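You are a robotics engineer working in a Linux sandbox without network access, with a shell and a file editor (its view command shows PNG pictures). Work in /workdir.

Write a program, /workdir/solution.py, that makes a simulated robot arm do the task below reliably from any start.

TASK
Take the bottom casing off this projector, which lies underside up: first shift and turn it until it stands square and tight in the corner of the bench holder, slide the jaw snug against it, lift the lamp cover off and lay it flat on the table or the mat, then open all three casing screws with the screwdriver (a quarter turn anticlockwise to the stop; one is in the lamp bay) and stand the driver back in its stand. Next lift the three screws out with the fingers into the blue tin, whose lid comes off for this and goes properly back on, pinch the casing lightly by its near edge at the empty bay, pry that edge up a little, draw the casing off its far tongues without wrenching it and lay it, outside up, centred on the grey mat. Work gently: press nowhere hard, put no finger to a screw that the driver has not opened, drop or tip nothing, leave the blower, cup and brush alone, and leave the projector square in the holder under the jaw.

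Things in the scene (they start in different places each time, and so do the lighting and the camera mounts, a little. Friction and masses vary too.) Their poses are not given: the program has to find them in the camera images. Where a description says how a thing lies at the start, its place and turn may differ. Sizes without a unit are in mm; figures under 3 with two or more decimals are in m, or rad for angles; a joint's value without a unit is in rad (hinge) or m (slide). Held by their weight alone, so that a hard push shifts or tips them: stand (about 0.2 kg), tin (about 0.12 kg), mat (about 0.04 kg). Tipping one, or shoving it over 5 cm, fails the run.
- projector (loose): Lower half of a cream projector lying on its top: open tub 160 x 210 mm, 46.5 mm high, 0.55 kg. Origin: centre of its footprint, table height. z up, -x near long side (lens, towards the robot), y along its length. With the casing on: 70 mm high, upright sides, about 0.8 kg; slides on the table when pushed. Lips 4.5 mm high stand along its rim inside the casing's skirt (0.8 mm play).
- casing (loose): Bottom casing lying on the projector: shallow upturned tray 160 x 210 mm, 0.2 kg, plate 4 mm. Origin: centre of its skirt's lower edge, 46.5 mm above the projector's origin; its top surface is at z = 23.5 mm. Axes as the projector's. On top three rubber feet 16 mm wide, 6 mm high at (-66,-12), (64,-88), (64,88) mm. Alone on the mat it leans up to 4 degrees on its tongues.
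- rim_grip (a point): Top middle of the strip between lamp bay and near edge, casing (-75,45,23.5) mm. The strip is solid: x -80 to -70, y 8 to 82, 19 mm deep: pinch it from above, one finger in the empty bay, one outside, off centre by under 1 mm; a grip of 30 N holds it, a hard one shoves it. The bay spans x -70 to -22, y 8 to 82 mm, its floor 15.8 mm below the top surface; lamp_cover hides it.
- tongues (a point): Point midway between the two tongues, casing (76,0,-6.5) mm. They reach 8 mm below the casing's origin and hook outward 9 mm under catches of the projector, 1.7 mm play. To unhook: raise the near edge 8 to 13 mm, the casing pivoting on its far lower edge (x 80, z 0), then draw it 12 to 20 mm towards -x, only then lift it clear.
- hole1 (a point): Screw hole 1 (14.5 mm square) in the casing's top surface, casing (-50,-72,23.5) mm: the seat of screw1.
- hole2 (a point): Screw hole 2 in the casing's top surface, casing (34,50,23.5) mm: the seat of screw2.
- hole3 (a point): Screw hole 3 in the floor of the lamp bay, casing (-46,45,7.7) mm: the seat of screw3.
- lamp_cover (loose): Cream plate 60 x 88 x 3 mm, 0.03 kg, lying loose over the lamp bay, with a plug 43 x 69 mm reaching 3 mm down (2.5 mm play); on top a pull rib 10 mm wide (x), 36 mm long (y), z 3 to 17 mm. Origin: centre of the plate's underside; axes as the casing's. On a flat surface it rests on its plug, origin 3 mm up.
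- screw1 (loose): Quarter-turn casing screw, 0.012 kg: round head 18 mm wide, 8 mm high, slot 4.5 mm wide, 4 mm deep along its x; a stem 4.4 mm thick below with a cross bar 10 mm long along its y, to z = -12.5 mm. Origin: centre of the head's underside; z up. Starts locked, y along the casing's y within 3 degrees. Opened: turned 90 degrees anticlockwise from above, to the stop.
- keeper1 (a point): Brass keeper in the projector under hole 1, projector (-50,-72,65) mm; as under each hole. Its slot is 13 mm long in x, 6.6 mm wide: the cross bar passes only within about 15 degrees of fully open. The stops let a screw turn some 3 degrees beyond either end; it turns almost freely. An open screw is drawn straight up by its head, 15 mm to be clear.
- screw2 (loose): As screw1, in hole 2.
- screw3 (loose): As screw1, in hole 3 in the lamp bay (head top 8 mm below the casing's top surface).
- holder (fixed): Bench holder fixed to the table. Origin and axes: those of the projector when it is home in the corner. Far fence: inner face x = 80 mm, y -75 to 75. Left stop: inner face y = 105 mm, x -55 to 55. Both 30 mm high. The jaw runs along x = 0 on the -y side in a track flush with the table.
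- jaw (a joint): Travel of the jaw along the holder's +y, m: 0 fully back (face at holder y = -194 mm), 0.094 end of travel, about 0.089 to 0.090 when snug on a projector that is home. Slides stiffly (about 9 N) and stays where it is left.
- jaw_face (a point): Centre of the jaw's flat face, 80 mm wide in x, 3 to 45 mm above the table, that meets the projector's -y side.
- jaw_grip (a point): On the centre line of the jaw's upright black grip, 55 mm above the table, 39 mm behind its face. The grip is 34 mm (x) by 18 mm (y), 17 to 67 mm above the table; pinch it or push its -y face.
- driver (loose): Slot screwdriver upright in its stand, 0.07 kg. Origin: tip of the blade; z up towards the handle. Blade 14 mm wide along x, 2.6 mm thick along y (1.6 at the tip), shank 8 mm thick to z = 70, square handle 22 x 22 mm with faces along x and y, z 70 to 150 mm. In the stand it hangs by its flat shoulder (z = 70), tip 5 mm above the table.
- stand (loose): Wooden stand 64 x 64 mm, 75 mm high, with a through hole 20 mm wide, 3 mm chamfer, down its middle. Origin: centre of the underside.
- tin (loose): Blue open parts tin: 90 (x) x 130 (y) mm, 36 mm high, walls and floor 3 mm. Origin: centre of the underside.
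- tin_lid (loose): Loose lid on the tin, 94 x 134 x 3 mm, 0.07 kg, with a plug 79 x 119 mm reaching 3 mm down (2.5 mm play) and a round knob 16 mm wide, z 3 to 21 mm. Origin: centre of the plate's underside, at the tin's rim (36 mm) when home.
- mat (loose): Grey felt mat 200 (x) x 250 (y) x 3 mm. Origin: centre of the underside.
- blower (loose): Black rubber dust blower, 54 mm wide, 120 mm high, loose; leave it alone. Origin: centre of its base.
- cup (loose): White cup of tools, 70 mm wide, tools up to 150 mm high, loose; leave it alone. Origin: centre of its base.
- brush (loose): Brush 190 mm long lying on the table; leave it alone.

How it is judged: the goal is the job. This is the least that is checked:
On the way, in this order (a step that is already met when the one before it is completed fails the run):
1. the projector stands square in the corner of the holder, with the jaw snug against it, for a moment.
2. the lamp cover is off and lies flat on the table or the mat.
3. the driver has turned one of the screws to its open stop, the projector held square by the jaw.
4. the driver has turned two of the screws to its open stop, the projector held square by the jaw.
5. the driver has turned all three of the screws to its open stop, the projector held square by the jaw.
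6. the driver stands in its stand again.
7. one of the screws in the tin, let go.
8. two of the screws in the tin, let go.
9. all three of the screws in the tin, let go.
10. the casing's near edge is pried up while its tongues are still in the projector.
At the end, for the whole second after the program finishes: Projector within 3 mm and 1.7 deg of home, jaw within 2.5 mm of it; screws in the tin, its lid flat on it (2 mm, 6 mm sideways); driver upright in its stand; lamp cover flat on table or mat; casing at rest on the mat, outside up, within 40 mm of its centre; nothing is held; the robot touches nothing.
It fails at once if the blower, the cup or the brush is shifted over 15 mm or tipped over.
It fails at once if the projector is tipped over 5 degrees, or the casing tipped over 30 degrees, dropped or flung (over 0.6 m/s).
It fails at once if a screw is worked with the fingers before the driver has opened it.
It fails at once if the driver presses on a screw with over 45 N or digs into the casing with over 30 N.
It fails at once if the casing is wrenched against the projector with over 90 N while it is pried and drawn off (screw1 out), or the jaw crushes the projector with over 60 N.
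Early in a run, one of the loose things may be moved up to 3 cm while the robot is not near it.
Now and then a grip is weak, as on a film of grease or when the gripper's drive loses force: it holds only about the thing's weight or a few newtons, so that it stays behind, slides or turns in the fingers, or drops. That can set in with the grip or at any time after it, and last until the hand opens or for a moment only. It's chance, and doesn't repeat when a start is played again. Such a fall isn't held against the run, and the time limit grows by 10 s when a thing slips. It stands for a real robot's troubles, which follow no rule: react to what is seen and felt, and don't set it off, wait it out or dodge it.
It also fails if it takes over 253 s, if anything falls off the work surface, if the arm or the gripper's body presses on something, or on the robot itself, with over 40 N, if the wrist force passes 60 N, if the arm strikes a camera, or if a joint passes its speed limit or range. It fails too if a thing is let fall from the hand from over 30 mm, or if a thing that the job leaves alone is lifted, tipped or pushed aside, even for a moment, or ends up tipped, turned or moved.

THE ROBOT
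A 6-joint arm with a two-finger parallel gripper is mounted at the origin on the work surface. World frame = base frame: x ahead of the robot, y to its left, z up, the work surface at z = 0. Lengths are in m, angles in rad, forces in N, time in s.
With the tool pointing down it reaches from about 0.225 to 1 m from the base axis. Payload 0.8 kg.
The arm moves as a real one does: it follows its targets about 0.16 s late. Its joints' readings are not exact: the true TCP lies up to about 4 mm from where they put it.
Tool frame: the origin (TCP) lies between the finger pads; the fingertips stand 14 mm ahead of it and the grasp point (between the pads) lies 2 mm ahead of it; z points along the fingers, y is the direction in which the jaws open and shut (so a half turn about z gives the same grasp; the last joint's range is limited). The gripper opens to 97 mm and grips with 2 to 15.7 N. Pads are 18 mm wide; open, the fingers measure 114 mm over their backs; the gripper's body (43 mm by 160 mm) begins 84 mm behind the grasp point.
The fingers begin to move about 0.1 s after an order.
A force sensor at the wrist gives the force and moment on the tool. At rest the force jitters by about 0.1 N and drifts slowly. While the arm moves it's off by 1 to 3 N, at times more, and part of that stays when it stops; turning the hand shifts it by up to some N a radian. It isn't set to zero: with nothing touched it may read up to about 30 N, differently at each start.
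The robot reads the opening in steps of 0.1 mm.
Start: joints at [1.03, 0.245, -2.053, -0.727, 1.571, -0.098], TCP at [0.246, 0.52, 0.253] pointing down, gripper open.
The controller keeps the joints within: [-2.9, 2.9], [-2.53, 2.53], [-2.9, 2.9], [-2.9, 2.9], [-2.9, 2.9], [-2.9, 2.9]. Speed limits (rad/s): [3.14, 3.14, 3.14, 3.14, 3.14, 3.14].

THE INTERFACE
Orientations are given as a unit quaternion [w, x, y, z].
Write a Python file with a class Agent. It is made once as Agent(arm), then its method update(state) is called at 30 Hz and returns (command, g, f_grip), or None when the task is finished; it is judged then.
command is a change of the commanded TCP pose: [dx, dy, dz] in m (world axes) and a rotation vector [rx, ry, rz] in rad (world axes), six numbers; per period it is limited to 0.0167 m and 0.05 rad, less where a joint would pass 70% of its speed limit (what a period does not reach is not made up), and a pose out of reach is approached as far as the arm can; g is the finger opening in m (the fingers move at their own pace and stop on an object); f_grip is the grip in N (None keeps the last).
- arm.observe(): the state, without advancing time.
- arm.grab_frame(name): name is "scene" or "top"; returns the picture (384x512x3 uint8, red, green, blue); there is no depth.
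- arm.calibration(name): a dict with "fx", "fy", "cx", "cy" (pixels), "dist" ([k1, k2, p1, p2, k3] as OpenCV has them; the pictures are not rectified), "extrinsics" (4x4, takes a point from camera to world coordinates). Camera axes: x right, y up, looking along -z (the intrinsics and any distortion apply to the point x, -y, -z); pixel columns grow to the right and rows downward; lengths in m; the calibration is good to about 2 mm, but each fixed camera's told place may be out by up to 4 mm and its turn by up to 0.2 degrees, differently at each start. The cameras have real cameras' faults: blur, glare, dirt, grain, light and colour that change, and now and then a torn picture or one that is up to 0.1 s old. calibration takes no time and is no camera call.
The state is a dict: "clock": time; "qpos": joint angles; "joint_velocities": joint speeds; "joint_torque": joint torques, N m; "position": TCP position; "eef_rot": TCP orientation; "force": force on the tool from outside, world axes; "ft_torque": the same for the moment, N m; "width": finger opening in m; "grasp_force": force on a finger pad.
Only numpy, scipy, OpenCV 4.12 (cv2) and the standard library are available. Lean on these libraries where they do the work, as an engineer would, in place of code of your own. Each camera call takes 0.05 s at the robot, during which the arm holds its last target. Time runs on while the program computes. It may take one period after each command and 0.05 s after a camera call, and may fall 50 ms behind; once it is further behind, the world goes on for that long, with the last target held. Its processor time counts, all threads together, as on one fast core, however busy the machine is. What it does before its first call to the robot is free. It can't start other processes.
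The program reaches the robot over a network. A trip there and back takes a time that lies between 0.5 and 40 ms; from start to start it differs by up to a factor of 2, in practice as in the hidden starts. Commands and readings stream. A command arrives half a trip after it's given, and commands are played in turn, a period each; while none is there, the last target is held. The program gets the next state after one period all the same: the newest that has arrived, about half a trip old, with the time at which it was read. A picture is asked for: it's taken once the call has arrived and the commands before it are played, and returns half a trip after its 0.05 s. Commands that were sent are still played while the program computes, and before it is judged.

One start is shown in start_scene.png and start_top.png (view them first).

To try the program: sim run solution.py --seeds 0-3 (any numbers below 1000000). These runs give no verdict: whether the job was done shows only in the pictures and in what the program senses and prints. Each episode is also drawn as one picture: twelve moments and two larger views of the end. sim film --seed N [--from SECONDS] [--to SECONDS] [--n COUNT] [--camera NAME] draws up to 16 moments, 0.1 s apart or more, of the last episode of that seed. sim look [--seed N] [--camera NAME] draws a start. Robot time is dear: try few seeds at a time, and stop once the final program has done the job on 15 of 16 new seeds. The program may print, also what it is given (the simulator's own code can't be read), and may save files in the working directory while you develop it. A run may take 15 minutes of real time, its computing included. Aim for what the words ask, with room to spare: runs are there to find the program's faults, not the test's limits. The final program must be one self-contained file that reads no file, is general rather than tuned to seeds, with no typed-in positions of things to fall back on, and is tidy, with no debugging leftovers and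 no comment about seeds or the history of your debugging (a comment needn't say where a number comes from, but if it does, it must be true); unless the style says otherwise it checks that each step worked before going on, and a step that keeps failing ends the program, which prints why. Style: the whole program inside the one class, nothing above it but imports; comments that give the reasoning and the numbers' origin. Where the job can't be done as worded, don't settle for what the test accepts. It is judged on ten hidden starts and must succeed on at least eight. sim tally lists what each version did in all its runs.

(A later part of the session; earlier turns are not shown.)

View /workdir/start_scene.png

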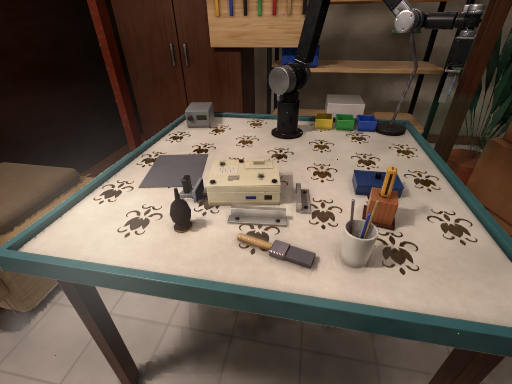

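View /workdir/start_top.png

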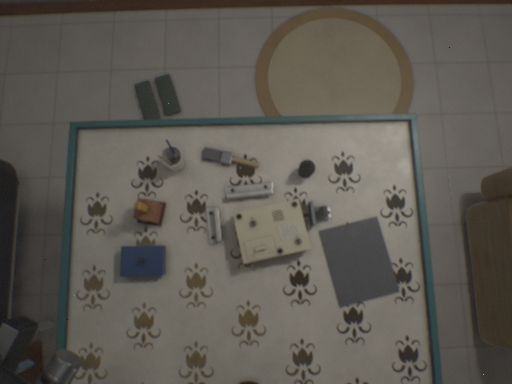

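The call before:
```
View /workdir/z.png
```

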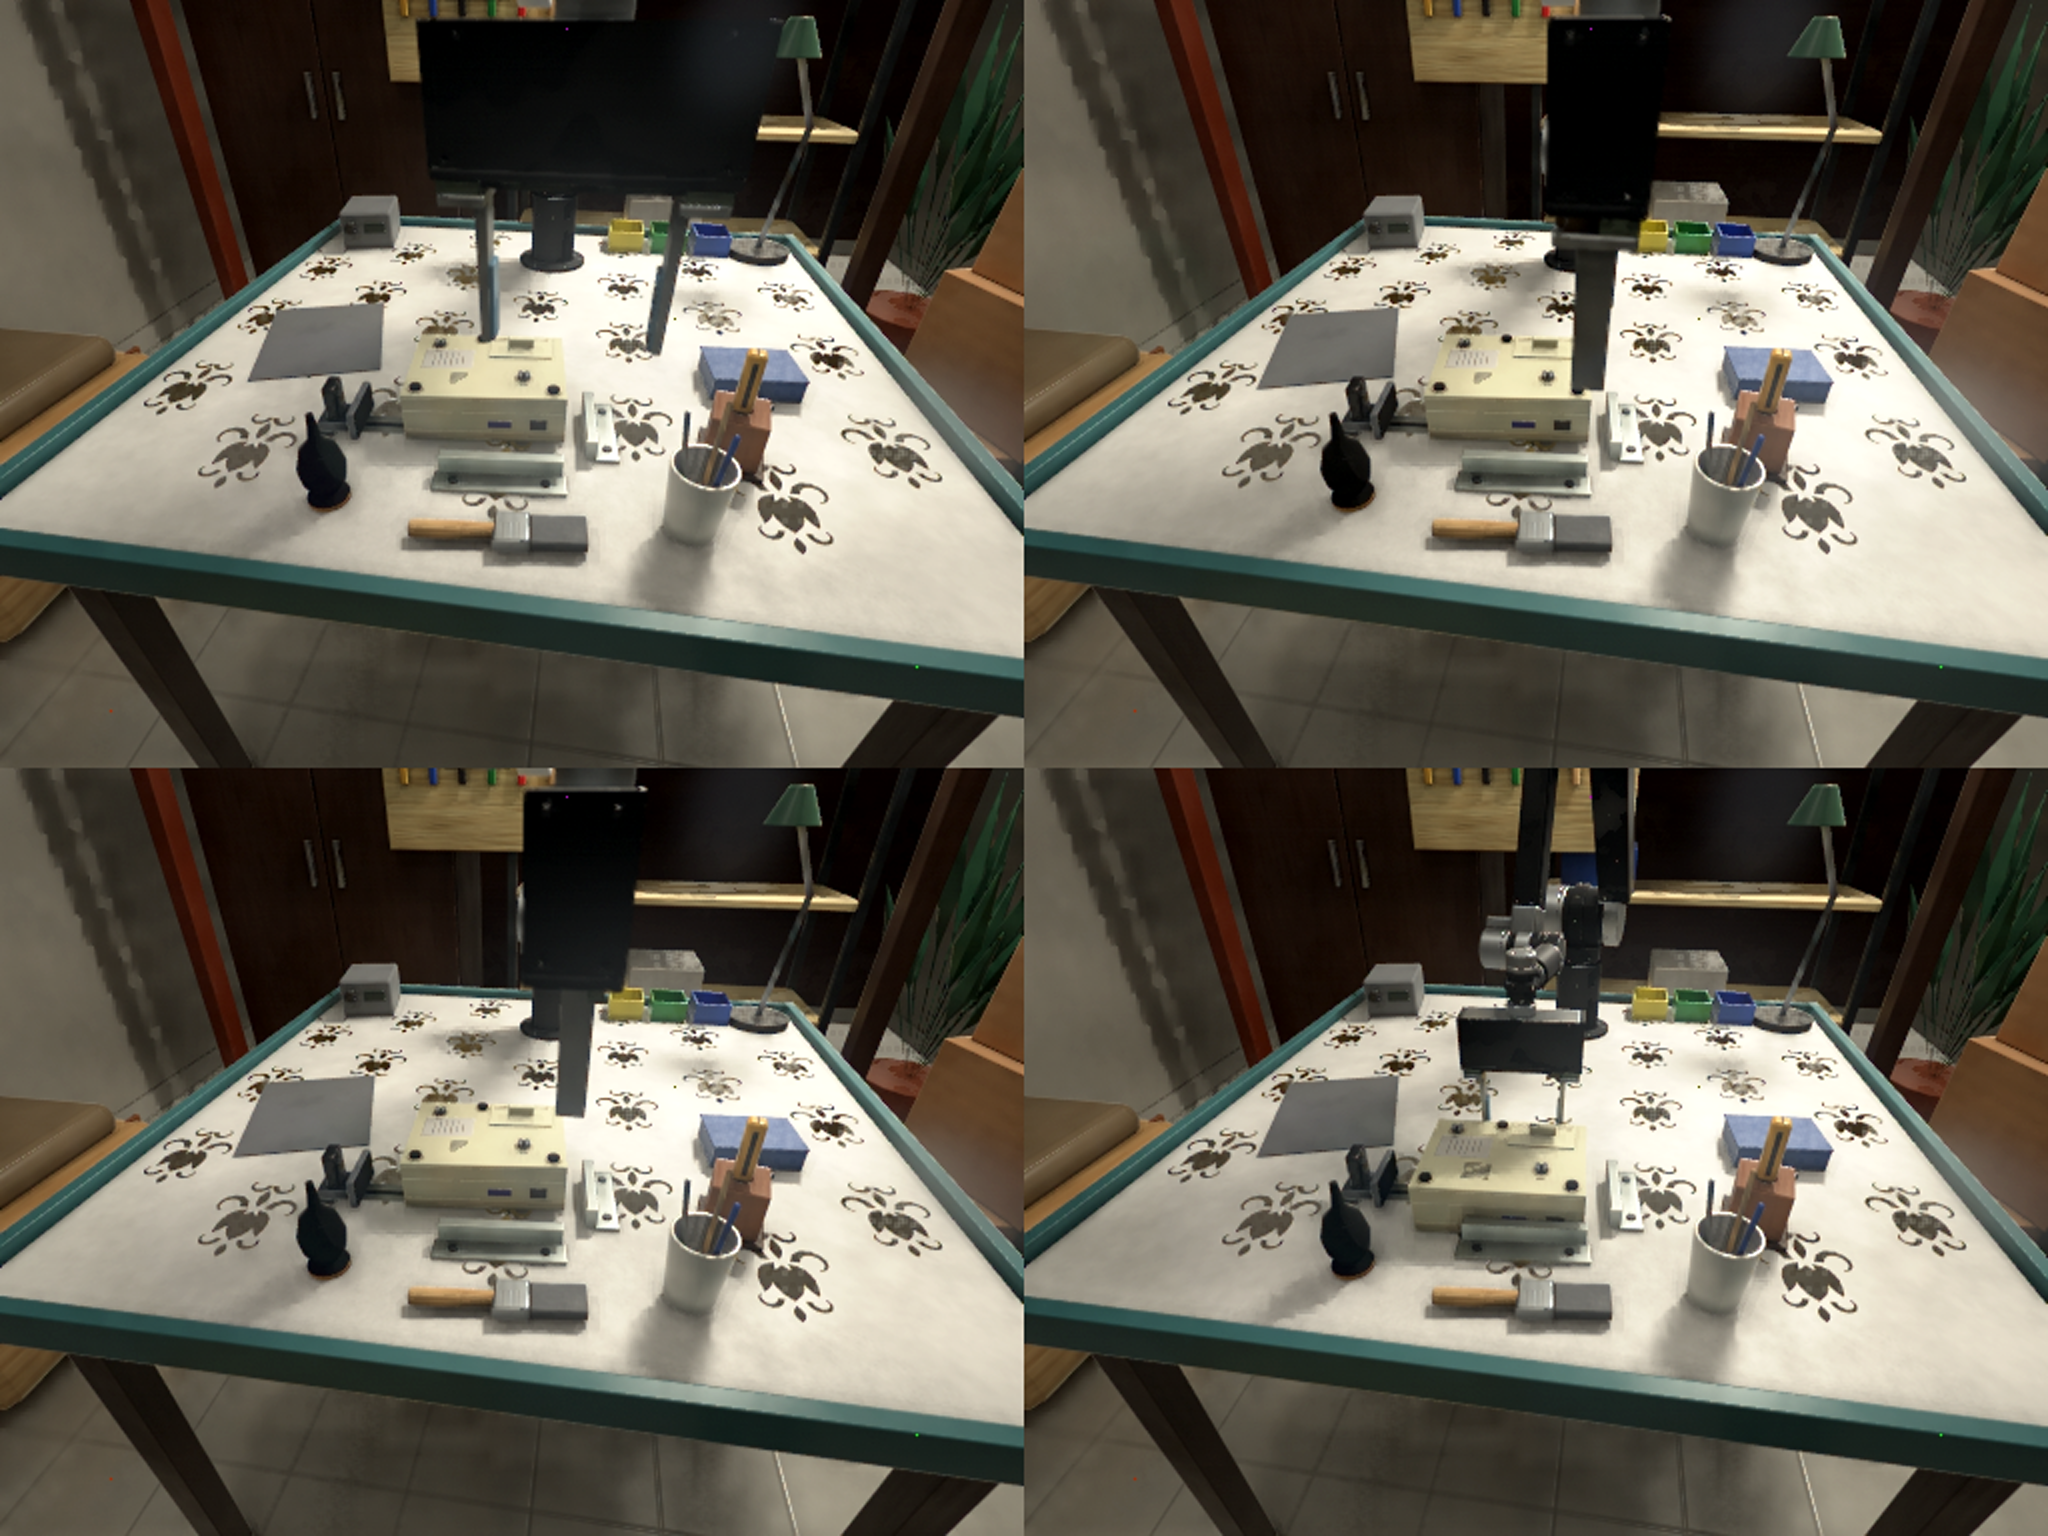

